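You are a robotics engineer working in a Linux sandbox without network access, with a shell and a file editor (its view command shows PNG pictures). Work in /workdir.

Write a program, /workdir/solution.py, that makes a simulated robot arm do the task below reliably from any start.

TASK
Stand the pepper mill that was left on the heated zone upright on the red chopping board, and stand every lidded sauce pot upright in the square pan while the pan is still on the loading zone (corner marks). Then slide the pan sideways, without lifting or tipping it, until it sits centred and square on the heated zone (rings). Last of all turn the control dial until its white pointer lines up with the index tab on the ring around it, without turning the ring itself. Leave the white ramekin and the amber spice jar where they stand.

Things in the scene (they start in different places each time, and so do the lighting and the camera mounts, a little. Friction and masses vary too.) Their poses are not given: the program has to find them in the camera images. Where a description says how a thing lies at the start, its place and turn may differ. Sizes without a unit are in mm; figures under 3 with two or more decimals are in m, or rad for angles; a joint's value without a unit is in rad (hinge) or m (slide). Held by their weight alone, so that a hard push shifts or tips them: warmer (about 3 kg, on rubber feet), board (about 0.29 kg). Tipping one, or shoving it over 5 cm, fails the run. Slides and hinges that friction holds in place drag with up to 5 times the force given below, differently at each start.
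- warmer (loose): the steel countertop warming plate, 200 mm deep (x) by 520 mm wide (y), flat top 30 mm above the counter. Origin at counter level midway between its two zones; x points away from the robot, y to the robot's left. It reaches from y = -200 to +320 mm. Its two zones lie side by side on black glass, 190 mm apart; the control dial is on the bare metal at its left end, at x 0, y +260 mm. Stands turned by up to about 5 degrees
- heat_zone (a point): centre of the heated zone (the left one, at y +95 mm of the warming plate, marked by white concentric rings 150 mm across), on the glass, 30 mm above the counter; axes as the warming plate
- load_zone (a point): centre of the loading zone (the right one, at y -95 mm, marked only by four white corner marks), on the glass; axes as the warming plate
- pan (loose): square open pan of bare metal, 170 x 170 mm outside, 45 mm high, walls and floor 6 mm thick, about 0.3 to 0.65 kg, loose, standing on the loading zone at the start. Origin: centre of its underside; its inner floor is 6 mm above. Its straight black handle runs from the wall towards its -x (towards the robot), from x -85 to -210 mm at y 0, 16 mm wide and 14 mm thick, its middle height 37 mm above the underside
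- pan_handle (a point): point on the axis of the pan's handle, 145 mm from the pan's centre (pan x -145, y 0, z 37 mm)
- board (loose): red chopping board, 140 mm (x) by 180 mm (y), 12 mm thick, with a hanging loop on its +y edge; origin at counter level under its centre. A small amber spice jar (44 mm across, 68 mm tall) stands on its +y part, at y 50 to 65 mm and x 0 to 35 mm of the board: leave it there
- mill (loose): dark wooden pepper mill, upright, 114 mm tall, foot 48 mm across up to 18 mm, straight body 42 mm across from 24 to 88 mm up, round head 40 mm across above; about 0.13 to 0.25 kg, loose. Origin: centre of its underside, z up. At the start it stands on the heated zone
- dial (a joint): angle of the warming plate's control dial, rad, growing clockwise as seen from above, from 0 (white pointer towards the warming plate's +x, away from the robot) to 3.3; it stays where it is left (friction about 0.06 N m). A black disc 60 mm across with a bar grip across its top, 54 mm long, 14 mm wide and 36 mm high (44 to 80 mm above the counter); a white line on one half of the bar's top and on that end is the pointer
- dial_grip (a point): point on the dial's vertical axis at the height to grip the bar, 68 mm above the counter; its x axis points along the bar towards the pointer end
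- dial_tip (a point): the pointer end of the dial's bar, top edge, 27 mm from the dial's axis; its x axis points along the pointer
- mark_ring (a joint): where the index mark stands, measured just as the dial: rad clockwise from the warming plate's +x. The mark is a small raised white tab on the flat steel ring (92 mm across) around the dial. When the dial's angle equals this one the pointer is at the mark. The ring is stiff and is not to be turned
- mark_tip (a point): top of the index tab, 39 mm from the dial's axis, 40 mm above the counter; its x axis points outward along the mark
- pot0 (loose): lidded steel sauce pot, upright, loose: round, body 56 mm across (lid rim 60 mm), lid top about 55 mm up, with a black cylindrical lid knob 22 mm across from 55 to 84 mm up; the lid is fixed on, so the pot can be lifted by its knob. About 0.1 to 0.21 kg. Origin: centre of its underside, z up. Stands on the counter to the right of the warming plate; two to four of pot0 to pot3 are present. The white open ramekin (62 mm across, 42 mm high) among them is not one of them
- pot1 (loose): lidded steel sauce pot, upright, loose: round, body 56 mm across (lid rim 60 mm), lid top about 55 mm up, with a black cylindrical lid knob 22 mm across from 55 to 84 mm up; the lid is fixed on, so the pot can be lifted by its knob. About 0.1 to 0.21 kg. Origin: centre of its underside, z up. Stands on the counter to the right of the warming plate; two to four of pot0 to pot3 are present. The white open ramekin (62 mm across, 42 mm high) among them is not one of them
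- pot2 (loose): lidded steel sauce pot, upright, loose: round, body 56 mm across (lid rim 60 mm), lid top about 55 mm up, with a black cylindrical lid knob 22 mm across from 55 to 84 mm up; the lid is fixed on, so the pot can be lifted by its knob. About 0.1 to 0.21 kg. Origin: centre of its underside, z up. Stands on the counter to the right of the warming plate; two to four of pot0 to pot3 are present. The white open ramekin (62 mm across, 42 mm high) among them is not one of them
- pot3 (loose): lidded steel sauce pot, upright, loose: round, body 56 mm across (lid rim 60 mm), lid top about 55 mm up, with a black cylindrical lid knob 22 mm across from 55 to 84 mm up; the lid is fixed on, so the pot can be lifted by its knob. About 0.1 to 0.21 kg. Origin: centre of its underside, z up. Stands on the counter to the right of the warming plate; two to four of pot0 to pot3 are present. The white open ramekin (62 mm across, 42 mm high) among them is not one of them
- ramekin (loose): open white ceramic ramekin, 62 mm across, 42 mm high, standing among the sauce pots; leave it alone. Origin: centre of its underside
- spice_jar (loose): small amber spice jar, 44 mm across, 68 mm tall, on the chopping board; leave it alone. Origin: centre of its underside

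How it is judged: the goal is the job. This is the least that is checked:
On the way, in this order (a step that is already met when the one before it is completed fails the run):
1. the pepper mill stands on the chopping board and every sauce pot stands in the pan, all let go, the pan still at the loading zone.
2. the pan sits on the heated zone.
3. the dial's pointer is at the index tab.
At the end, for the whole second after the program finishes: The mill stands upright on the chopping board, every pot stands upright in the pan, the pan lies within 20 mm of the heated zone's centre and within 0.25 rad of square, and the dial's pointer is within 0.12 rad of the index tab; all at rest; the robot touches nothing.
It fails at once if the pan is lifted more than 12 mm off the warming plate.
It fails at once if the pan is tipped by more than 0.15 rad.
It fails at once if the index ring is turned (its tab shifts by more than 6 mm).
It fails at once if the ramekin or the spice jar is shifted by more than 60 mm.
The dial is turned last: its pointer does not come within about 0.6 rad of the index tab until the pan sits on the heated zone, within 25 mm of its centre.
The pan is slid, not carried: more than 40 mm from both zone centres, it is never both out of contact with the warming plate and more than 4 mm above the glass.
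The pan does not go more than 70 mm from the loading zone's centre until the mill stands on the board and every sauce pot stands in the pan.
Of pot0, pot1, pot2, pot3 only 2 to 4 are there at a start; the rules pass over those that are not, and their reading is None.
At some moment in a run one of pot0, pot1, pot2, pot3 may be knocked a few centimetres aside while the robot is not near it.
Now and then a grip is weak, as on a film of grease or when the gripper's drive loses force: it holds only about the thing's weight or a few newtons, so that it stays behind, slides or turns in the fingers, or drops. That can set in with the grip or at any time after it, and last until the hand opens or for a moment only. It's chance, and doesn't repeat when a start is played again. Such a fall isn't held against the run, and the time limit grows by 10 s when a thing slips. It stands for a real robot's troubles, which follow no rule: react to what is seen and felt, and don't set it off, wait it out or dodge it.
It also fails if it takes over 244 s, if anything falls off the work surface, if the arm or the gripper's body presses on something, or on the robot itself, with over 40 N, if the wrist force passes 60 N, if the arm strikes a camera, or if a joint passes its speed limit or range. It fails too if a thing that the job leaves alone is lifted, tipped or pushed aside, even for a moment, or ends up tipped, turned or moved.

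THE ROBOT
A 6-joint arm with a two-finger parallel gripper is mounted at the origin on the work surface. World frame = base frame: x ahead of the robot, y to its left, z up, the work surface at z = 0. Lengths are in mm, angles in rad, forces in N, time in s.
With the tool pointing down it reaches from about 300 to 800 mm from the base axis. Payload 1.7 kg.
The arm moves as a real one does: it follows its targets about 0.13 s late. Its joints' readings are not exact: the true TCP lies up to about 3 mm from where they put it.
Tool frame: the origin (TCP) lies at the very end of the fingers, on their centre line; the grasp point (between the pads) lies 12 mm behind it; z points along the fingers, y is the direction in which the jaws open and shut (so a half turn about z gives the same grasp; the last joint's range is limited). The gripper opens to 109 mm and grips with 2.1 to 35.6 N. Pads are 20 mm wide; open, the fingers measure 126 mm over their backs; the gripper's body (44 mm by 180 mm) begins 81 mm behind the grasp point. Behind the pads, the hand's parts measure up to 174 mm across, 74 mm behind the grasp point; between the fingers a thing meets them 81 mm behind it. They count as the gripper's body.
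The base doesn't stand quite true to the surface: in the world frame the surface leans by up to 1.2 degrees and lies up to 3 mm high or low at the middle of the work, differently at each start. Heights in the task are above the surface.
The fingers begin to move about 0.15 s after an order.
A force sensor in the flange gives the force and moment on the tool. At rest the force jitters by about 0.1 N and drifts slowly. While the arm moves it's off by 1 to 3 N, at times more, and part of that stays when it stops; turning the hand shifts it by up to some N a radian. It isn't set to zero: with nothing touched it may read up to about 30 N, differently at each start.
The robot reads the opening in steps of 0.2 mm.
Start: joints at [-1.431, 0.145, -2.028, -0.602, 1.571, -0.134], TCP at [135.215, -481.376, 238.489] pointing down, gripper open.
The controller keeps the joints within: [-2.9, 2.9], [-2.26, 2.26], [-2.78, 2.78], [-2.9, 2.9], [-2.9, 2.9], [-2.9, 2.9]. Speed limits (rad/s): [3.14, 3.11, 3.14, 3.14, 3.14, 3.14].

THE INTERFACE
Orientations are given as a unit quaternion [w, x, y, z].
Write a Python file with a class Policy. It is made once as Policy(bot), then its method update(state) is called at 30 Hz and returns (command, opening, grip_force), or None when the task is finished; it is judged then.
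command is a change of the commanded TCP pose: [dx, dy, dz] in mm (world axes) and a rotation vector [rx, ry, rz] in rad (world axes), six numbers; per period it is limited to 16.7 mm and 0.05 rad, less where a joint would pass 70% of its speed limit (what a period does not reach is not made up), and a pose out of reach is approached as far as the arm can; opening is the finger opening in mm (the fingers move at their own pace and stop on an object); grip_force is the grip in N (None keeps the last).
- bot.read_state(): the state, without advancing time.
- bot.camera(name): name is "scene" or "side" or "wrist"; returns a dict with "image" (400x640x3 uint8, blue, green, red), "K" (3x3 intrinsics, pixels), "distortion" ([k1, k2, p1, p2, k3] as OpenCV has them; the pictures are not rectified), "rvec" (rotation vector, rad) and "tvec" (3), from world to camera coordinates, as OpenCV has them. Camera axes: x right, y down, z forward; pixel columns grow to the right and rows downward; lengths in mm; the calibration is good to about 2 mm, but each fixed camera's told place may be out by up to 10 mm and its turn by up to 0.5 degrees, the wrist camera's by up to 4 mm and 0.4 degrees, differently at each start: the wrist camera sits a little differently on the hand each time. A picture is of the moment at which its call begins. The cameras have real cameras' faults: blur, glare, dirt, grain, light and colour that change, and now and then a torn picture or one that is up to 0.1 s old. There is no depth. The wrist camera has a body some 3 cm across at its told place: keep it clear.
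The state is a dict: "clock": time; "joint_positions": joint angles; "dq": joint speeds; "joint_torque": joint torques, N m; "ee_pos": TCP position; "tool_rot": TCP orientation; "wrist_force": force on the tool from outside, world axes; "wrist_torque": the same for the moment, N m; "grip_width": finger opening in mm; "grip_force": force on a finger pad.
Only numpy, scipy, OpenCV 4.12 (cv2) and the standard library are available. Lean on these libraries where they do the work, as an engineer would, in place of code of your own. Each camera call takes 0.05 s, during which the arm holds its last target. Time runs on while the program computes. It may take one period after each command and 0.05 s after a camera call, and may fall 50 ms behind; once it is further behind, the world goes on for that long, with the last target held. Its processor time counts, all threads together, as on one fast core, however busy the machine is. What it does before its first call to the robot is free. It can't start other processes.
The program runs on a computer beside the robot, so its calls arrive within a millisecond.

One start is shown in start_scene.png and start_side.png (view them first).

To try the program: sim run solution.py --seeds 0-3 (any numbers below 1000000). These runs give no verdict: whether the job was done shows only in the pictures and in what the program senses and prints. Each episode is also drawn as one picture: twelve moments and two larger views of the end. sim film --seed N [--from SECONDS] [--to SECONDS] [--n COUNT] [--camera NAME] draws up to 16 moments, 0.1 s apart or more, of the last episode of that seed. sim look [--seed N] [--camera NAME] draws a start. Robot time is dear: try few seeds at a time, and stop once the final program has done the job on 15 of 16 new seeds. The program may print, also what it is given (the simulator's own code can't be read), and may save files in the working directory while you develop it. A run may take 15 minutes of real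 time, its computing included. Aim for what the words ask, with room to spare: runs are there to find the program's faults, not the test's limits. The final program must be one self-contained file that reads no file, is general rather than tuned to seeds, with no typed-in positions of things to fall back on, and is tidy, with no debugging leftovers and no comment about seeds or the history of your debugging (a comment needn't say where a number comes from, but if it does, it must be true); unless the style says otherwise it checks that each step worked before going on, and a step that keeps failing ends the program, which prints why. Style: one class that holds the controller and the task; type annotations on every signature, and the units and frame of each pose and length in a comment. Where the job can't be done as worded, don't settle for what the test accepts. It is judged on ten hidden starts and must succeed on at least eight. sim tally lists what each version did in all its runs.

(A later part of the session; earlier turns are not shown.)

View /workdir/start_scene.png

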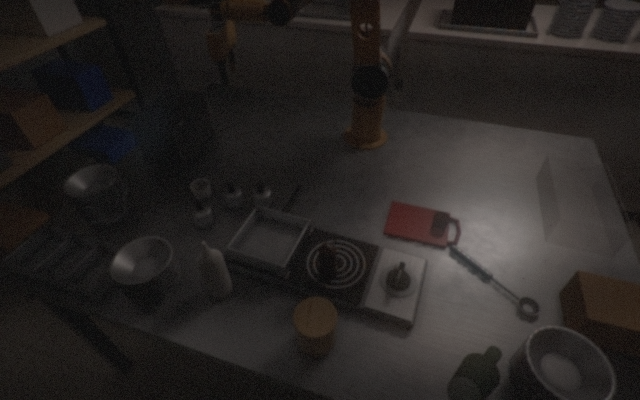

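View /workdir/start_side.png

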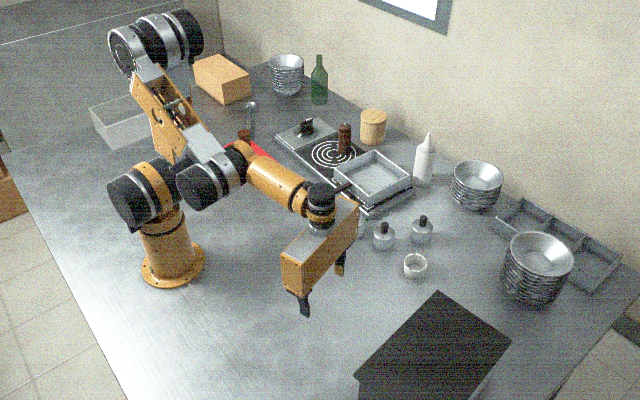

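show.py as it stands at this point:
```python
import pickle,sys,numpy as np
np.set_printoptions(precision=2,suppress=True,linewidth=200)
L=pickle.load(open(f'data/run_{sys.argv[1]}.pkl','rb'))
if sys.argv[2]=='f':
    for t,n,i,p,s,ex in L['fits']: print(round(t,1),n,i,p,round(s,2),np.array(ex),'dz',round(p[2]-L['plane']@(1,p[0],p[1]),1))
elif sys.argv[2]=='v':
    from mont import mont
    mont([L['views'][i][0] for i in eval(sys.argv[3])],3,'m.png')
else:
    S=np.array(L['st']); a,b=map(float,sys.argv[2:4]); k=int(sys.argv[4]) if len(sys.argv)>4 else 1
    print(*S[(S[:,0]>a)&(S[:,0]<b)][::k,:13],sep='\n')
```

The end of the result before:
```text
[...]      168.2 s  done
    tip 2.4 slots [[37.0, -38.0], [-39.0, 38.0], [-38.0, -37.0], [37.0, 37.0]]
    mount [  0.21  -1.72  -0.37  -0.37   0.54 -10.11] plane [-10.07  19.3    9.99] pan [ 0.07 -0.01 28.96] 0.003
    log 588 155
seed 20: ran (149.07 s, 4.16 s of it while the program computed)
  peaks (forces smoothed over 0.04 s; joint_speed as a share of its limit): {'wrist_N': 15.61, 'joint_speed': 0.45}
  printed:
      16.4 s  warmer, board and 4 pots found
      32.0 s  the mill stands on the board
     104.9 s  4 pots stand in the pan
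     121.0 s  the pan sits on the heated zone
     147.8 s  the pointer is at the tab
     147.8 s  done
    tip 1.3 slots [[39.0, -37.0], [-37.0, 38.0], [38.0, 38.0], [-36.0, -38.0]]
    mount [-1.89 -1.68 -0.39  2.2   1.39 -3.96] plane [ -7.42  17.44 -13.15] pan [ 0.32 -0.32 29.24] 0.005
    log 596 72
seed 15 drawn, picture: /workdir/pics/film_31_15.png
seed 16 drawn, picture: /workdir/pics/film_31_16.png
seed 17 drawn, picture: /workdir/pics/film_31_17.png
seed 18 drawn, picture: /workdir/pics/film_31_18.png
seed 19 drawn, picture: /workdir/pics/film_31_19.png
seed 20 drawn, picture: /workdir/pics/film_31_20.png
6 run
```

```bash
cd /workdir; cat > sum.py <<'E'
import pickle,glob,sys,os,numpy as np
np.set_printoptions(precision=2,suppress=True,linewidth=200)
for f in sorted(glob.glob('data/run_*.pkl'),key=os.path.getmtime)[-int(sys.argv[1]):]:
    L=pickle.load(open(f,'rb')); F=L['fits']; S=np.array(L['st'])
    tab=[(p[3],s) for t,n,i,p,s,e in F if n=='TAB']
    r=[max(e) for t,n,i,p,s,e in F if n=='POT']
    print(f[9:-4],'dial',np.array([p[3]-tab[0][0] for t,n,i,p,s,e in F if n=='DIAL']) if tab else '','tab',np.round(tab[0][1],2) if tab else '','mill',np.array([s for t,n,i,p,s,e in F if n=='MILL']),'pot',round(max([x for x in r if x<=.58]+[0]),2),round(min(x for x in r if x>.58),2),'qmax',np.abs(S[:,13:]).max(0)[[2,5]])
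    ok=(S[:,12]==0)&(S[:,10]>10)&(S[:,11]>0.5); w=ok&(S[:,11]<20)&np.roll(ok,3)
    for k in np.where(w&~np.roll(w,1))[0]:
        j=k
        while ok[j]: j-=1
        print('    weak at',round(S[k,0],1),'after',round(S[k,0]-S[j,0],2),'force',S[k+2,11].round(1),'width',S[k,10].round())
E
python3 sum.py 7; python3 show.py 553_50 55.8 59 3
```

View /workdir/pics/film_31_19.png

```bash
cd /workdir; sed -n '/^# -* the task/,$p' solution.py
```

```text
553_50 dial [ 2.09  1.05 -0.02] tab 0.82 mill [0.68 0.67 0.83] pot 0.31 0.67 qmax [2.52 1.85]
    weak at 55.9 after 1.7 force 30.0 width 22.0
578_26 dial [2.63 1.35 0.04 0.01] tab 0.73 mill [0.75 0.81] pot 0.53 0.6 qmax [2.41 1.74]
590_36 dial [2.09 1.04 0.01] tab 0.76 mill [0.73 0.81] pot 0.27 0.65 qmax [2.52 1.65]
558_0 dial [2.35 1.16 0.03] tab 0.72 mill [0.45 0.77] pot 0.34 0.71 qmax [2.59 1.9 ]
630_125 dial [ 1.9   0.95 -0.02] tab 0.79 mill [0.71 0.82] pot 0.46 0.75 qmax [2.34 1.75]
596_72 dial [2.81 1.4  0.04] tab 0.74 mill [0.72 0.83] pot 0.31 0.7 qmax [2.58 1.69]
588_155 dial [2.3  1.11 0.05 0.01] tab 0.72 mill [0.68 0.67 0.81] pot 0.32 0.74 qmax [2.35 1.72]
    weak at 22.8 after 0.23 force 6.7 width 42.0
[  55.83  578.25 -297.79  168.34    4.48   10.77   -4.5    -0.45    0.2    -0.04   21.33   29.99    0.  ]
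[  55.92  582.13 -290.14  168.33    5.87    9.59   -5.04   -0.49    0.21   -0.07   21.33   30.      0.  ]
[  56.02  582.72 -288.88  168.28    5.19    9.58   -4.02   -0.54    0.22   -0.06   21.33   30.      0.  ]
[  56.12  582.37 -286.42  167.98    4.65    8.67   -4.55   -0.63    0.26   -0.04   21.33   30.      0.  ]
[  56.23  582.38 -275.29  167.58    4.66    8.13   -3.94   -0.58    0.27   -0.07   21.33   30.      0.  ]
[  56.33  583.12 -256.34  167.71    5.98    8.92   -4.67   -0.53    0.27   -0.06   21.33   30.      0.  ]
[  56.42  584.15 -235.44  168.16    4.15    9.72   -4.83   -0.53    0.26   -0.06   21.33   30.      0.  ]
[  56.52  584.89 -214.95  168.1     5.22    8.99   -3.43   -0.52    0.25   -0.07   21.33   30.      0.  ]
[  56.62  585.36 -194.82  167.64    5.13   10.13   -3.08   -0.54    0.26   -0.07   21.33   30.      0.  ]
[  56.73  585.8  -174.68  167.24    4.08    7.87   -4.15   -0.53    0.27   -0.06   21.33   30.      0.  ]
[  56.83  586.29 -154.51  167.      4.39    8.26   -3.65   -0.52    0.23   -0.05   21.33   30.      0.  ]
[  56.92  586.77 -134.5   166.78    5.58   10.14   -3.51   -0.49    0.23   -0.04   21.33   30.      0.  ]
[  57.02  587.24 -117.41  166.64    5.31   10.6    -3.25   -0.42    0.25   -0.04   21.33   30.      0.  ]
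[  57.12  587.53 -108.64  166.53    4.79   10.84   -4.     -0.45    0.26   -0.05   21.33   30.      0.  ]
[  57.23  587.55 -107.25  166.39    4.6     9.29   -4.12   -0.53    0.24   -0.04   21.33   30.      0.  ]
[  57.33  587.58 -107.24  166.41    4.87    9.29   -3.8    -0.52    0.25   -0.04   21.33   30.      0.  ]
[  57.42  587.59 -107.25  166.42    4.85    9.52   -3.89   -0.51    0.25   -0.04   21.33   30.      0.  ]
[  57.52  587.6  -107.24  166.42    4.87    9.39   -3.87   -0.52    0.24   -0.04   21.33   30.      0.  ]
[  57.62  587.71 -107.28  166.51    4.95    9.52   -3.84   -0.51    0.24   -0.05   21.33   30.      0.  ]
[  57.73  588.17 -107.42  166.38    5.29    9.31   -3.58   -0.51    0.27   -0.06   21.33   30.      0.  ]
[  57.83  588.1  -107.4   162.84    5.34    9.32   -3.54   -0.52    0.27   -0.05   21.33   30.      0.  ]
[  57.92  587.63 -107.25  157.61    4.83    9.89   -3.9    -0.52    0.27   -0.06   21.33   30.      0.  ]
[  58.02  587.45 -107.2   153.11    5.32   10.3    -3.87   -0.54    0.27   -0.05   21.33   30.      0.  ]
[  58.12  587.47 -107.21  149.36    5.13    9.26   -3.74   -0.54    0.23   -0.07   21.33   30.      0.  ]
[  58.23  587.5  -107.21  145.81    5.17    9.66   -3.5    -0.52    0.24   -0.06   21.33   30.      0.  ]
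[  58.33  587.49 -107.21  142.23    4.7     9.95   -3.56   -0.52    0.24   -0.04   21.33   30.      0.  ]
[  58.42  587.49 -107.21  138.68    5.18    9.92   -3.47   -0.51    0.26   -0.07   21.33   30.      0.  ]
[  58.52  587.49 -107.21  135.14    4.6     9.56   -3.96   -0.51    0.23   -0.03   21.33   30.      0.  ]
[  58.62  587.48 -107.22  131.6     5.15    9.14   -4.14   -0.53    0.27   -0.06   21.33   30.      0.  ]
[  58.73  587.48 -107.22  128.07    4.82   10.18   -4.18   -0.55    0.25   -0.04   21.33   30.      0.  ]
[  58.83  587.48 -107.21  124.54    5.09   10.07   -4.18   -0.53    0.26   -0.07   21.33   30.      0.  ]
[  58.92  587.49 -107.22  121.03    5.06    9.45   -3.97   -0.53    0.22   -0.04   21.33   30.      0.  ]
```

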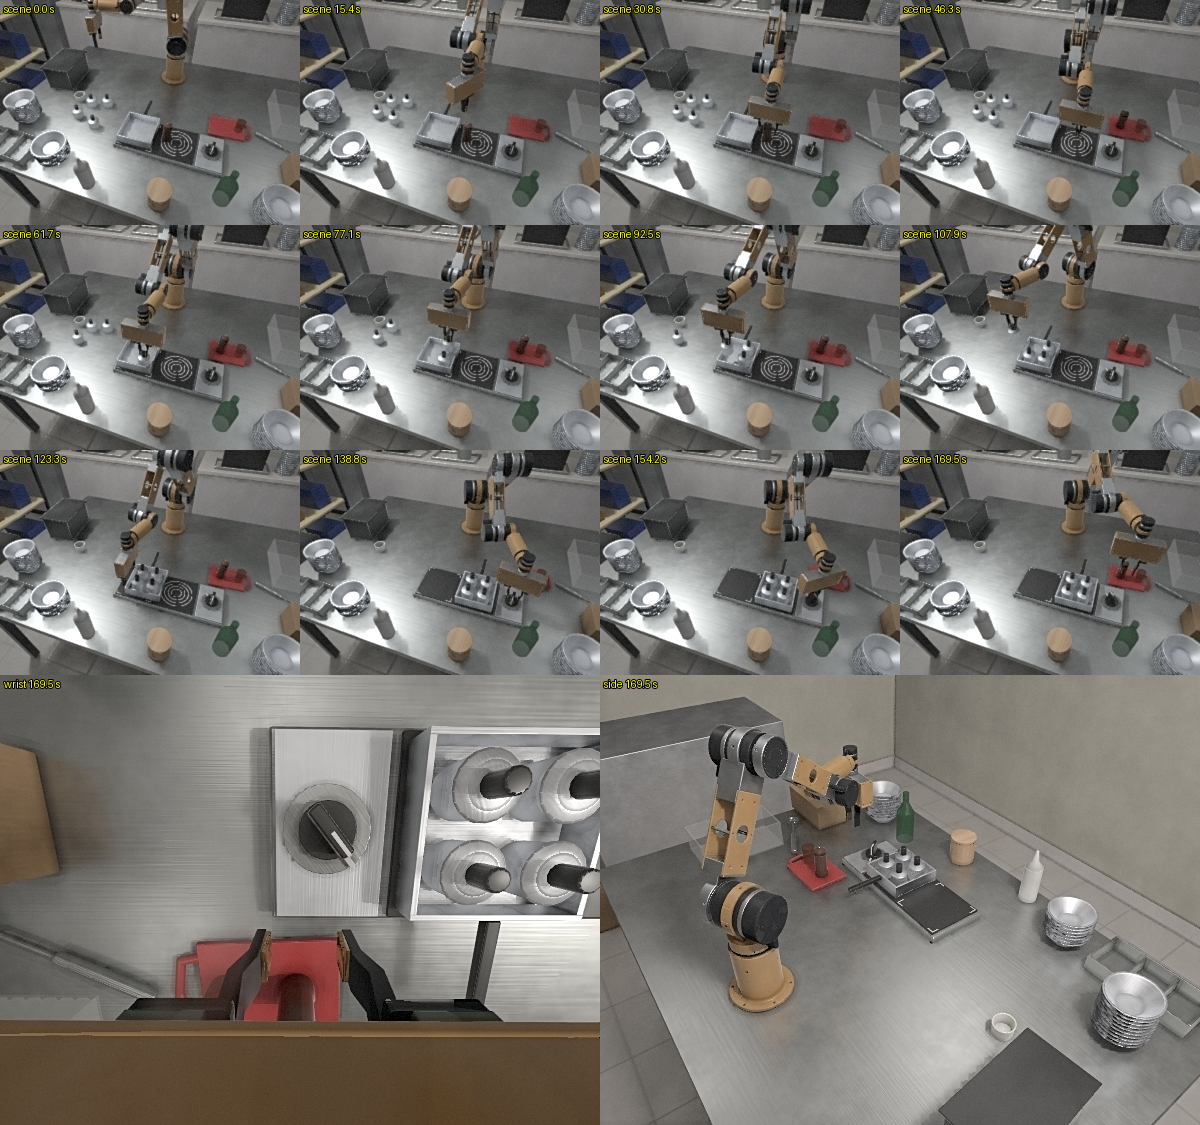

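```text
# ---------------------------------------------------------------- the task

HOLD = np.zeros(6)  # the command that keeps the target
FULL_OPEN = 109.0  # mm
CAMERA_AHEAD = 66.0  # mm, wrist camera from the TCP along the tool's x axis
SENSOR_LEVER = 0.16  # m, roughly, from the force sensor to the pads
TRAVEL_HEIGHT = 175.0  # mm, TCP above the counter: clears the mill standing on the warmer
GLASS = 30.0  # mm, warmer's top above the counter
PAN_FLOOR = 6.0  # mm above the pan's underside
BOARD_TOP = 12.0  # mm above the counter
ZONE_GAP = 190.0  # mm from the loading zone to the heated zone, along the warmer's y
DIAL_OFFSET = 165.0  # mm from the heated zone to the dial, along the warmer's y
DIAL_TRAVEL = 3.3  # rad, clockwise from the warmer's x axis
MILL_SPOT = (0.0, -35.0, BOARD_TOP)  # mm, board frame: the half without the jar
SLOTS = [(37, 37), (-37, 37), (37, -37), (-37, -37)]  # mm, pan frame: places for the pots, far row first
POT_GRIP = 62.0  # mm, TCP above a pot's underside when gripping its knob
MILL_GRIP = 54.0  # mm, TCP above the mill's underside when gripping its body
DIAL_GRIP = 56.0  # mm, TCP above the counter when gripping the dial's bar
PUSH_HEIGHT = 22.0  # mm, TCP above the glass when pushing the pan
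PUSH_REACH = 95.0  # mm, pan's centre to the TCP when the fingers' edges touch its wall
CARRY_GRIP = 30.0  # N
TRIES = 4


class Policy:
    """Runs the task as one generator of TCP commands, which update() advances once per period."""

    def __init__(self, bot: Any) -> None:
        self.bot = bot
        self.state = bot.read_state()
        self.opening = FULL_OPEN  # mm, commanded
        self.grip = 20.0  # N, commanded
        self.mount = np.zeros(6)  # camera frame: correction of the told camera place (mm) and turn (rad)
        self.counter_points: list[Array] = []  # world, mm: measured points of the counter
        self.plane = np.zeros(3)  # counter height in mm = plane . (1, x, y)
        self.tip_error = np.zeros(3)  # world, mm: TCP reading minus where the camera would place the fingertips
        self.zone = np.zeros(4)  # pose on the counter under the heated zone's centre, axes as the warmer
        self.pan = np.zeros(4)  # pose
        self.board = np.zeros(4)  # pose
        self.mill = np.zeros(4)  # pose
        self.waiting: list[Array] = []  # poses of the pots on the counter
        self.loaded: list[Array] = []  # poses of the pots in the pan
        self.pot_count = 0  # how many pots are known for certain to exist
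        self.steps = self.task()

    def update(self, state: dict[str, Any]) -> Optional[tuple[Array, float, float]]:
        self.state = state
        try:
            return next(self.steps), self.opening, self.grip
        except StopIteration:
            return None

    def task(self) -> Steps:
        try:
            yield from self.survey()
            yield from self.move_mill()
            yield from self.touch_glass()
            yield from self.load_pots()
            yield from self.slide_pan()
            yield from self.set_dial()
            self.say("done")
        except RuntimeError as reason:
            self.say(f"giving up: {reason}")
            yield from self.set_fingers(min(self.state["grip_width"] + 20, FULL_OPEN))
        yield from self.rise()

    def say(self, text: str) -> None:
        print(f"{self.state['clock']:6.1f} s  {text}")

    # ------------------------------------------------------------ motion

    def tcp(self) -> Array:
        """Measured TCP position, world, mm."""
        return self.state["ee_pos"] - self.tip_error

    def tool(self) -> Rotation:
        """Measured tool orientation in the world."""
        return Rotation.from_quat(self.state["tool_rot"], scalar_first=True)

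    def force(self) -> Array:
        """Wrist force, world axes, N, not zeroed."""
        return np.array(self.state["wrist_force"], float)

    def wait(self, seconds: float) -> Steps:
        for _ in range(round(seconds * RATE)):
            yield HOLD

    def settle(self) -> Steps:
        """Hold until the arm has caught up with its target."""
        yield from self.wait(0.1)
        for _ in range(RATE // 2):
            if np.abs(self.state["dq"]).max() < 0.015:
                break
            yield HOLD

    def tare(self) -> Steps:
        """Return the wrist force (world axes, N) at rest."""
        readings = []
        for _ in range(4):
            yield HOLD
            readings.append(self.force())
        return np.mean(readings, 0)

    def move(self, path: Array, turn: Optional[Rotation] = None, speed: float = 350.0,
             stop: Optional[Callable[[], bool]] = None) -> Steps:
        """Move the TCP straight through one or more points (world, mm) at up to speed (mm/s).

        The tool comes to the orientation turn on the first leg. Returns False if stop() cut the move short.
        """
        start = self.tcp()
        legs = np.pad(np.diff(np.atleast_2d(path)[:, :3], axis=0, prepend=[start]), ((0, 0), (0, 3)))
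        if turn is not None:
            legs[0, 3:] = (turn * self.tool().inv()).as_rotvec()
        ramp = min(0.35, 0.1 + speed / 600)
        commands = []
        for leg in legs:
            cruise = max(np.linalg.norm(leg[:3]) / speed, np.linalg.norm(leg[3:]) / 1.2, 0.15)
            commands += [leg * share for share in profile(cruise, ramp)]
        sent = start.copy()
        for command in commands + 4 * [HOLD]:
            if stop is not None and stop():
                yield np.r_[self.tcp() - sent, 0, 0, 0]  # take back what the arm still lags behind
                yield from self.wait(0.2)
                yield from self.settle()
                return False
            sent += command[:3]
            yield command
        yield from self.settle()
        return True

    def rise(self) -> Steps:
        """Go straight up to the travel height, gently, as the arm strays sideways when it is hurried."""
        above = self.on_counter(self.tcp(), TRAVEL_HEIGHT)
        if above[2] > self.tcp()[2] + 8:
            yield from self.move(above, speed=140)

    def travel(self, target: Array, yaw: float) -> Steps:
        """Bring the empty hand to target (world, mm) and yaw (rad), keeping above everything on the way."""
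        turn = pointing_down(yaw)
        if distance(target, self.tcp()) > 10:
            yield from self.rise()
        above = np.r_[target[:2], max(target[2], self.on_counter(target, TRAVEL_HEIGHT)[2])]
        yield from self.move(above, turn)
        for _ in range(3):
            if np.linalg.norm(target[:3] - self.tcp()) < 2.5:
                return
            yield from self.move(target, turn, 200)
        if np.linalg.norm(target[:3] - self.tcp()) > 6:
            raise RuntimeError(f"cannot reach {np.round(target[:3])}")

    def guarded(self, target: Array, speed: float, limit: float) -> Steps:
        """Move towards target (world, mm); return False if a force of limit (N) against the motion stopped it."""
        rest = yield from self.tare()
        ahead = target[:3] - self.tcp()
        ahead /= max(np.linalg.norm(ahead), 1e-6)
        return (yield from self.move(target, speed=speed, stop=lambda: (rest - self.force()) @ ahead > limit))

    def set_fingers(self, opening: float, grip: Optional[float] = None) -> Steps:
        """Order an opening (mm) and grip (N), and wait until the fingers have stopped."""
        self.opening, self.grip = opening, grip or self.grip
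        yield from self.wait(0.3)
        for _ in range(RATE):
            before = self.state["grip_width"]
            yield from self.wait(0.1)
            if abs(self.state["grip_width"] - before) < 0.3:
                break

    # ------------------------------------------------------------ seeing

    def on_counter(self, point: Array, height: float = 0.0) -> Array:
        """The world point (mm) that lies height mm above the counter at the x and y of point."""
        return np.array([point[0], point[1], self.plane @ (1, point[0], point[1]) + height])

    def standing(self, poses: Array, height: float | Array = 0.0) -> Array:
        """The poses, set height mm above the counter."""
        poses = poses.copy()
        poses[..., 2] = self.plane[0] + poses[..., :2] @ self.plane[1:] + height
        return poses

    def fit_counter(self, points: Sequence[Array]) -> None:
        """Add measured counter points (world, mm) and refit its plane, with a weak pull towards level."""
        self.counter_points += [point[:3] for point in points]
        x, y, z = np.transpose(self.counter_points)
        rows = np.vstack([np.c_[np.ones_like(x), x, y], [(0, 100, 0), (0, 0, 100)]])
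        self.plane = np.linalg.lstsq(rows, np.r_[z, 0, 0], rcond=None)[0]

    def corrected(self, view: View, mount: Array) -> View:
        """The view with its told camera pose corrected by mount (camera frame, mm and rad)."""
        axes, eye = view["told"]
        return {**view, "axes": axes @ Rotation.from_rotvec(mount[3:]).as_matrix(), "eye": eye + axes @ mount[:3]}

    def snap(self) -> Steps:
        """Return a view from where the hand rests; the median of three pictures removes grain and tears."""
        yield from self.wait(0.1)
        shots = [self.bot.camera("wrist") for _ in range(3)]
        image = np.median([shot["image"] for shot in shots], axis=0)
        view = self.corrected(make_view(image, shots[-1], self.state), self.mount)
        yield HOLD
        return view

    def look(self, point: Array, height: float, shift: Sequence[float] = (0, 0), yaw: float = 0.0) -> Steps:
        """Return a view with the camera over point + shift (world, mm) and the TCP height mm above the counter."""
        hand = point[:2] + shift - CAMERA_AHEAD * np.array([np.cos(yaw), np.sin(yaw)])
        hand *= np.clip(np.hypot(*hand), 320, 740) / np.hypot(*hand)
        yield from self.travel(self.on_counter(hand, height), yaw)
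        return (yield from self.snap())

    def calibrate(self, views: Sequence[View]) -> None:
        """Find the camera's mounting error from views of the rings taken at several turns of the hand."""
        sightings = []
        for view in views:
            guess = search([view], RINGS, grid(self.zone, (10, 10, 8, 0), (2, 2, 8, 1)), 2.0)
            pose, score = refine([view], RINGS, guess, (1, 1, 3, 0))
            if score > 0.45:
                centre = pose[:3] + (0, 0, GLASS)
                sightings.append((view, project(view, centre), np.linalg.norm(centre - view["eye"])))
        if len(sightings) < 3:
            raise RuntimeError("the heated zone's rings are not clear enough to calibrate on")

        def misfit(unknown: Array) -> Array:
            errors = [unknown[:3] / 2.5, unknown[3:6] / 0.004]
            for seen, pixel, depth in sightings:
                seen = self.corrected(seen, unknown[:6])
                errors += [(project(seen, unknown[6:]) - pixel) / 0.4,
                           [(np.linalg.norm(unknown[6:] - seen["eye"]) - depth) / 3]]
            return np.concatenate(errors)

        start = np.r_[self.mount, self.zone[:3] + (0, 0, GLASS)]
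        solution = least_squares(misfit, start, loss="soft_l1", x_scale="jac").x
        self.mount, self.zone[:3] = solution[:6], solution[6:] - (0, 0, GLASS)

    def locate_pan(self, views: Sequence[View], guess: Array) -> None:
        """Update the pan's pose, which lies within about 25 mm of the pose guess."""
        pose = search(views, PAN, self.standing(grid(guess, (27, 27, 0, 0.18), (3, 3, 1, 0.03)), GLASS), 2.5)
        # A wall's inner and outer edges look alike, so the fit is also started one wall thickness to each side.
        starts = pose + np.array([(0, 0, 0, 0), (6, 0, 0, 0), (-6, 0, 0, 0), (0, 6, 0, 0), (0, -6, 0, 0)])
        pose, score = max((refine(views, PAN, start, (1.5, 1.5, 2, 0.015)) for start in starts), key=lambda fit: fit[1])
        if score < 0.4:
            raise RuntimeError("cannot find the pan")
        self.pan = self.standing(pose, GLASS)

    def spots(self, centre: Array, span: float, step: float) -> Array:
        """Poses step mm apart, within span mm of centre (world, mm), each resting on whatever surface is there."""
        poses = grid(np.r_[centre[:2], 0, 0], (span, span, 0, 0), (step, step, 1, 1))
        x, y, _ = local_to(self.zone, poses).T
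        height = np.where((np.abs(x) < 100) & (y > -295) & (y < 225), GLASS, 0.0)
        height[(np.abs(local_to(self.pan, poses)[:, :2]) < 85).all(1)] = GLASS + PAN_FLOOR
        height[(np.abs(local_to(self.board, poses)[:, :2]) < (70, 90)).all(1)] = BOARD_TOP
        return self.standing(poses, height)

    def in_pan(self, pose: Array) -> bool:
        return bool(np.abs(local_to(self.pan, pose)[:2]).max() < 70)

    def pots_outside(self, views: Sequence[View], centre: Array, span: float) -> list[Array]:
        """Poses of the pots that stand outside the pan, in reach and within span mm of centre (world, mm)."""
        poses = self.spots(centre, span, 4)
        radius = np.hypot(poses[:, 0], poses[:, 1])
        off_rings = np.linalg.norm(poses[:, :2] - self.zone[:2], axis=1) > 80
        poses = poses[(radius > 270) & (radius < 800) & off_rings]
        return [pot for pot in find_pots(views, poses) if not self.in_pan(pot)]

    def pot_area(self) -> Array:
        """Middle (world, mm) of the counter to the right of the warmer."""
        return place(self.zone, (-120, -440, 0))

    # ------------------------------------------------------------ steps of the task

    def survey(self) -> Steps:
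        """Sweep the camera over the arm's reach, calibrate it, and find everything."""
        self.opening = 0.0
        sweep = []
        for bearing in (-0.85, -0.45, 0.0, 0.45, 0.8):
            yield from self.travel(np.array([500 * np.cos(bearing), 500 * np.sin(bearing), 280]), bearing / 2)
            sweep.append((yield from self.snap()))
        self.zone, score = find_rings(sweep)
        if score < 0.6:
            raise RuntimeError("cannot find the heated zone")
        close = []
        for height, shift, yaw in ((190, (0, 0), -1.4), (240, (-30, 90), 0), (190, (0, 0), 1.4), (240, (-30, -130), 0)):
            close.append((yield from self.look(self.zone, height, shift, yaw)))
        self.calibrate(close + sweep[1:4])
        sweep, close = ([self.corrected(view, self.mount) for view in views] for views in (sweep, close))
        self.zone = search(close, PLATE, grid(self.zone, (0, 0, 0, 0.2), (1, 1, 1, 0.01)), 2.0)
        self.zone = refine(close, PLATE, self.zone, (0, 0, 0, 0.01))[0]
        self.fit_counter([self.zone])
        self.pan = np.r_[place(self.zone, (0, -ZONE_GAP, GLASS)), self.zone[3]]
        self.waiting = self.pots_outside(sweep[:3], self.pot_area(), 280)

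        poses = self.standing(grid(np.array([425.0, 250, 0, 0]), (275, 400, 0, 0.45), (16, 16, 1, 0.15)))
        self.board = refine(sweep[3:], BOARD, search(sweep[3:], BOARD, poses, 12.0), (6, 6, 0, 0.06), 6.0)[0]
        self.board, score = refine(sweep[3:], BOARD, self.board, (2, 2, 3, 0.02), 2.0)
        if score < 0.45:
            raise RuntimeError("cannot find the chopping board")
        self.fit_counter([self.board, *self.waiting])
        poses = self.standing(grid(self.zone, (84, 84, 0, 0), (3, 3, 1, 1)), GLASS)
        self.mill = search(close, MILL, poses, 3.0)
        self.say(f"warmer, board and {len(self.waiting)} pots found")

    def pick(self, pose: Array, grip_height: float, width: float) -> Steps:
        """Grip the thing at pose, grip_height mm up, where it is width mm across; return whether it is held."""
        grasp = pose[:3] + (0, 0, grip_height)
        self.opening = width + 24
        yield from self.travel(grasp + (0, 0, 75), 0.0)
        if not (yield from self.guarded(grasp, 70, 5.0)):
            if self.tcp()[2] > grasp[2] + 8:
                self.say("the fingers met something on the way down")
                return False
            yield from self.move(self.tcp() + (0, 0, 4), speed=30)
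        yield from self.set_fingers(0.0, CARRY_GRIP)
        return abs(self.state["grip_width"] - width) < 4

    def set_down(self, lowest: float, speed: float) -> Steps:
        """Lower the TCP at speed (mm/s) until the load is borne, but not below z = lowest (world, mm)."""
        if not (yield from self.guarded(np.r_[self.tcp()[:2], lowest], speed, 3.0)):
            yield from self.move(self.tcp() + (0, 0, 1.5), speed=30)  # ease the pressure off before letting go

    def carry(self, route: Sequence[Array], rest: Array, lift: Array, low: bool) -> Steps:
        """Take the held thing along route and stand it at rest, reacting if the grip weakens or the thing is lost.

        route and rest are world points (mm) for its underside, and lift (mm) leads from there to the TCP.
        low says that the route is so low that a sliding thing would drag, and is better set down at once.
        """
        start, width = self.tcp(), self.state["grip_width"]
        free = self.force()
        weak = False

        def lost() -> bool:
            return abs(self.state["grip_width"] - width) > 4

        def trouble() -> bool:
            nonlocal weak
            weak = weak or self.state["grip_force"] < 0.7 * CARRY_GRIP
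            can_stop = low or distance(self.tcp(), start) < 6
            return lost() or (weak and can_stop) or np.linalg.norm(self.force() - free) > 10

        path = np.array([np.r_[start[:2], route[0][2] + lift[2]], *(point + lift for point in route)])
        arrived = yield from self.move(path, speed=130 if low else 200, stop=trouble)
        if arrived and not weak:
            low = True
            if (yield from self.move(rest + lift + (0, 0, 6), speed=90, stop=trouble)):
                yield from self.set_down(rest[2] + lift[2] - 7, 12)
                return
        self.say("the load was lost" if lost() else "the grip is weak" if weak else "the load met something")
        if not lost():
            yield from self.set_down(self.spots(self.tcp(), 0, 1)[0, 2] + lift[2] - 3, 35)

    def transfer(self, pose: Array, grip_height: float, width: float, route: Sequence[Array], rest: Array,
                 low: bool = False) -> Steps:
        """Pick, carry and let go; return the world point (mm) at which the hand let go."""
        if (yield from self.pick(pose, grip_height, width)):
            yield from self.carry(route, rest, np.array([0, 0, self.tcp()[2] - pose[2]]), low)
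        last = self.tcp()
        yield from self.set_fingers(width + 24)
        yield from self.rise()
        return last

    def locate_mill(self, near: Array) -> Steps:
        """Return the pose of the mill if it stands near that point (world, mm), else None."""
        for shift in ((0, 0), (-30, 40)):
            view = yield from self.look(near, TRAVEL_HEIGHT + 10, shift)
            pose = search([view], MILL, self.spots(near, 60, 2), 2.5)
            pose, score = refine([view], MILL, pose, (1.5, 1.5, 0, 0))
            if score > 0.42:
                return pose
        return None

    def move_mill(self) -> Steps:
        rest = self.on_counter(place(self.board, MILL_SPOT), BOARD_TOP)
        last = self.mill
        for _ in range(TRIES + 1):
            mill = yield from self.locate_mill(last)
            if mill is None:
                raise RuntimeError("cannot find the mill standing")
            if distance(mill, rest) < 20:
                self.say("the mill stands on the board")
                return
            x, y, _ = local_to(self.zone, mill)
            past_dial = [place(self.zone, (-135, y, 0))] if x > -135 and y < DIAL_OFFSET else []
            route = [self.on_counter(point, GLASS + 12) for point in (*past_dial, rest)]
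            last = yield from self.transfer(mill, MILL_GRIP, 42, route, rest, low=True)
        raise RuntimeError("could not stand the mill on the board")

    def touch_glass(self) -> Steps:
        """Feel for the cleared glass, to tie the fingertips' height to the heights that the camera measures."""
        glass = self.on_counter(self.zone, GLASS)
        self.opening = 0.0
        yield from self.travel(glass + (0, 0, 14), 0.0)
        if (yield from self.guarded(glass - (0, 0, 12), 9, 3.0)):
            raise RuntimeError("the warmer's top is not where it was seen")
        self.tip_error[2] += self.tcp()[2] - glass[2]
        yield from self.rise()

    def inspect_pan(self, expected: int) -> Steps:
        """Update the pan's pose and the pots standing in it; look again if there are fewer than expected."""
        self.loaded = []
        for shifts in (((5, 30), (5, -30)), ((-15, 70), (25, -70))):
            views = []
            for shift in shifts:
                views.append((yield from self.look(self.pan, 220, shift)))
            self.locate_pan(views, self.pan)
            spots = grid(np.r_[self.pan[:2], 0, 0], (60, 60, 0, 0), (3, 3, 1, 1))
            for pot in find_pots(views, self.standing(spots, GLASS + PAN_FLOOR)):
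                if all(distance(pot, other) > 45 for other in self.loaded):
                    self.loaded.append(self.standing(pot, GLASS + PAN_FLOOR))
            if len(self.loaded) >= expected:
                return

    def locate_pot(self, near: Array) -> Steps:
        """Return the pose, seen from close above, of the pot last known near that point (world, mm), or None."""
        for shift in ((0, 0), (-25, 25), (15, -25)):
            view = yield from self.look(near, TRAVEL_HEIGHT, shift)
            pots = [pot for pot in self.pots_outside([view], near, 90)
                    if all(distance(pot, other) > 15 for other in self.waiting)]
            if pots:
                pot = min(pots, key=lambda pot: distance(pot, near))
                if distance(pot, near) < 15:
                    return pot
                self.say("a pot is not where it was")
                near = pot
        return None

    def next_pot(self) -> Steps:
        """Return the pose of a pot that stands outside the pan; None if a fresh search shows none."""
        for rescan in (False, True):
            if rescan:
                views = []
                for shift in ((70, 40), (0, -70), (-100, 40)):
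                    views.append((yield from self.look(self.pot_area(), 270, shift)))
                self.waiting = self.pots_outside(views, self.pot_area(), 300)
            self.waiting.sort(key=lambda pot: distance(pot, self.pan))
            while self.waiting:
                pot = yield from self.locate_pot(self.waiting.pop(0))
                if pot is not None:
                    return pot
        return None

    def route_to_slot(self, pot: Array, slot: Array) -> list[Array]:
        """Way points (world, mm) for a pot's underside: in from the pan's right, over whatever stands in the way."""
        x, y, _ = local_to(self.pan, slot)
        others = [local_to(self.pan, other) for other in self.loaded]
        crosses_pots = local_to(self.pan, pot)[1] > -110 or any(abs(ox - x) < 65 and oy < y for ox, oy, _ in others)
        height = 140 if crosses_pots else 98
        return [self.on_counter(point, height) for point in (place(self.pan, (x, -145, 0)), slot)]

    def load_pots(self) -> Steps:
        yield from self.inspect_pan(0)
        for _ in range(12):
            pot = (yield from self.next_pot()) if len(self.loaded) < len(SLOTS) else None
            if pot is None:
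                if len(self.loaded) < max(self.pot_count, 2):
                    raise RuntimeError("a pot is missing")
                self.pot_count = len(self.loaded)
                self.say(f"{self.pot_count} pots stand in the pan")
                return
            self.pot_count = max(self.pot_count, len(self.loaded) + 1)
            slots = [self.on_counter(place(self.pan, (*slot, 0)), GLASS + PAN_FLOOR) for slot in SLOTS]
            free = [slot for slot in slots if all(distance(slot, other) > 64 for other in self.loaded)]
            if len(free) + len(self.loaded) < len(SLOTS):
                self.say("making room in the pan")
                self.waiting.append(pot)
                pot = max(self.loaded, key=lambda other: min(distance(slot, other) for slot in slots))
                rest = min(slots, key=lambda slot: distance(slot, pot))
                route = [rest + (0, 0, 8)]
            else:
                rest, route = free[0], self.route_to_slot(pot, free[0])
            last = yield from self.transfer(pot, POT_GRIP, 22, route, rest)
            before = len(self.loaded)
            if distance(last, self.pan) < 160:
                yield from self.inspect_pan(self.pot_count)
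            if len(self.loaded) == before and not self.in_pan(pot):
                self.waiting.append(last)
        raise RuntimeError("could not load all the pots")

    def push_pan(self, heading: float) -> Steps:
        """Push the pan to the heated zone by one wall, with both open fingers: two contacts keep it square.

        heading (rad, a multiple of pi/2) is the direction of the push in the pan's frame.
        """
        def behind(pose: Array, gap: float) -> Array:
            offset = -(PUSH_REACH + gap) * np.array([np.cos(heading), np.sin(heading), 0])
            return self.on_counter(place(pose, offset), GLASS + PUSH_HEIGHT)

        yaw = wrap(heading + 0.1, np.pi) - 0.1
        self.opening = FULL_OPEN
        yield from self.travel(behind(self.pan, 12) + (0, 0, 85), self.pan[3] + yaw)
        if (yield from self.guarded(behind(self.pan, 12), 60, 5.0)):
            yield from self.move(behind(self.pan, -2), speed=20)
            rest = yield from self.tare()
            yield from self.move(behind(self.zone, 0), pointing_down(self.zone[3] + yaw), 45,
                                 lambda: np.linalg.norm(self.force() - rest) > 25)
            self.pan = self.standing(self.zone + np.r_[self.tcp() - behind(self.zone, 0), 0], GLASS)
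            yield from self.move(behind(self.pan, 12), speed=60)
        yield from self.rise()

    def slide_pan(self) -> Steps:
        for _ in range(TRIES):
            x, y, _ = local_to(self.pan, self.zone)
            yield from self.push_pan(np.round(np.arctan2(y, x) / (np.pi / 2)) * np.pi / 2)
            yield from self.inspect_pan(self.pot_count)
            if len(self.loaded) < self.pot_count:
                raise RuntimeError("a pot no longer stands in the pan")
            if distance(self.pan, self.zone) < 8 and abs(self.pan[3] - self.zone[3]) < 0.08:
                self.say("the pan sits on the heated zone")
                return
        raise RuntimeError("could not centre the pan on the heated zone")

    def read_dial(self, guess: Array, first: bool) -> Steps:
        """Return the dial's pose (x axis along the pointer) and the views used; only a first reading fits its height."""
        for shifts in (((-25, -20), (0, 25)), ((20, -25), (-20, 40))):
            views = []
            for shift in shifts:
                views.append((yield from self.look(guess, TRAVEL_HEIGHT, shift)))
            dial = search(views, DIAL, grid(guess, (6, 6, 0, np.pi), (2, 2, 1, 0.08)), 2.0)
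            dial, score = refine(views, DIAL, dial, (1, 1, float(first), 0.04))
            if score > 0.45:
                return dial, views
        raise RuntimeError("cannot read the dial")

    def twist(self, angle: float) -> Steps:
        """Grip, and turn the hand by angle (rad) about the vertical, yielding sideways to the load on the fingers.

        That load is taken from the wrist's moment, since the force reading shifts as the hand turns.
        """
        rest = np.array(self.state["wrist_torque"])
        yield from self.set_fingers(0.0, 35.0)
        for share in np.r_[np.zeros(6), profile(abs(angle) / 0.6, 0.3), np.zeros(8)]:
            moment = self.state["wrist_torque"] - rest
            push = np.array([-moment[1], moment[0]]) / SENSOR_LEVER  # world x and y, N
            size = np.linalg.norm(push)
            if size > 30:
                break
            yield np.r_[0.012 * push * max(0, 1 - 2 / max(size, 1e-6)), 0, 0, 0, angle * share]

    def set_dial(self) -> Steps:
        """Turn the dial in strokes short enough for the wrist, reading it again after each."""
        dial, views = yield from self.read_dial(self.standing(np.r_[place(self.zone, (0, DIAL_OFFSET, 0)), 0]), True)
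        middle = self.zone[3] - DIAL_TRAVEL / 2  # yaw of the pointer half way along its travel
        tab = search(views, TAB, grid(np.r_[dial[:3], middle], (0, 0, 0, DIAL_TRAVEL / 2), (1, 1, 1, 0.02)), 2.0)
        tab, score = refine(views, TAB, tab, (0, 0, 0, 0.02))
        if score < 0.3:
            raise RuntimeError("cannot find the index tab")
        for _ in range(7):
            error = tab[3] - middle - wrap(dial[3] - middle)  # rad, anticlockwise
            if abs(error) < 0.04:
                self.say("the pointer is at the tab")
                return
            stroke = error / np.ceil(abs(error) / 1.5)
            easy = np.arctan2(dial[1], dial[0]) / 2  # a yaw near the middle of the last joint's range
            yaw = easy + wrap(dial[3] + stroke / 2 - easy, np.pi) - stroke / 2
            self.opening = 40.0
            yield from self.travel(self.on_counter(dial, DIAL_GRIP + 45), yaw)
            if (yield from self.guarded(self.on_counter(dial, DIAL_GRIP), 50, 5.0)):
                yield from self.twist(stroke)
                yield from self.set_fingers(40.0)
            dial, _ = yield from self.read_dial(dial, False)
        raise RuntimeError("could not set the dial")
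```

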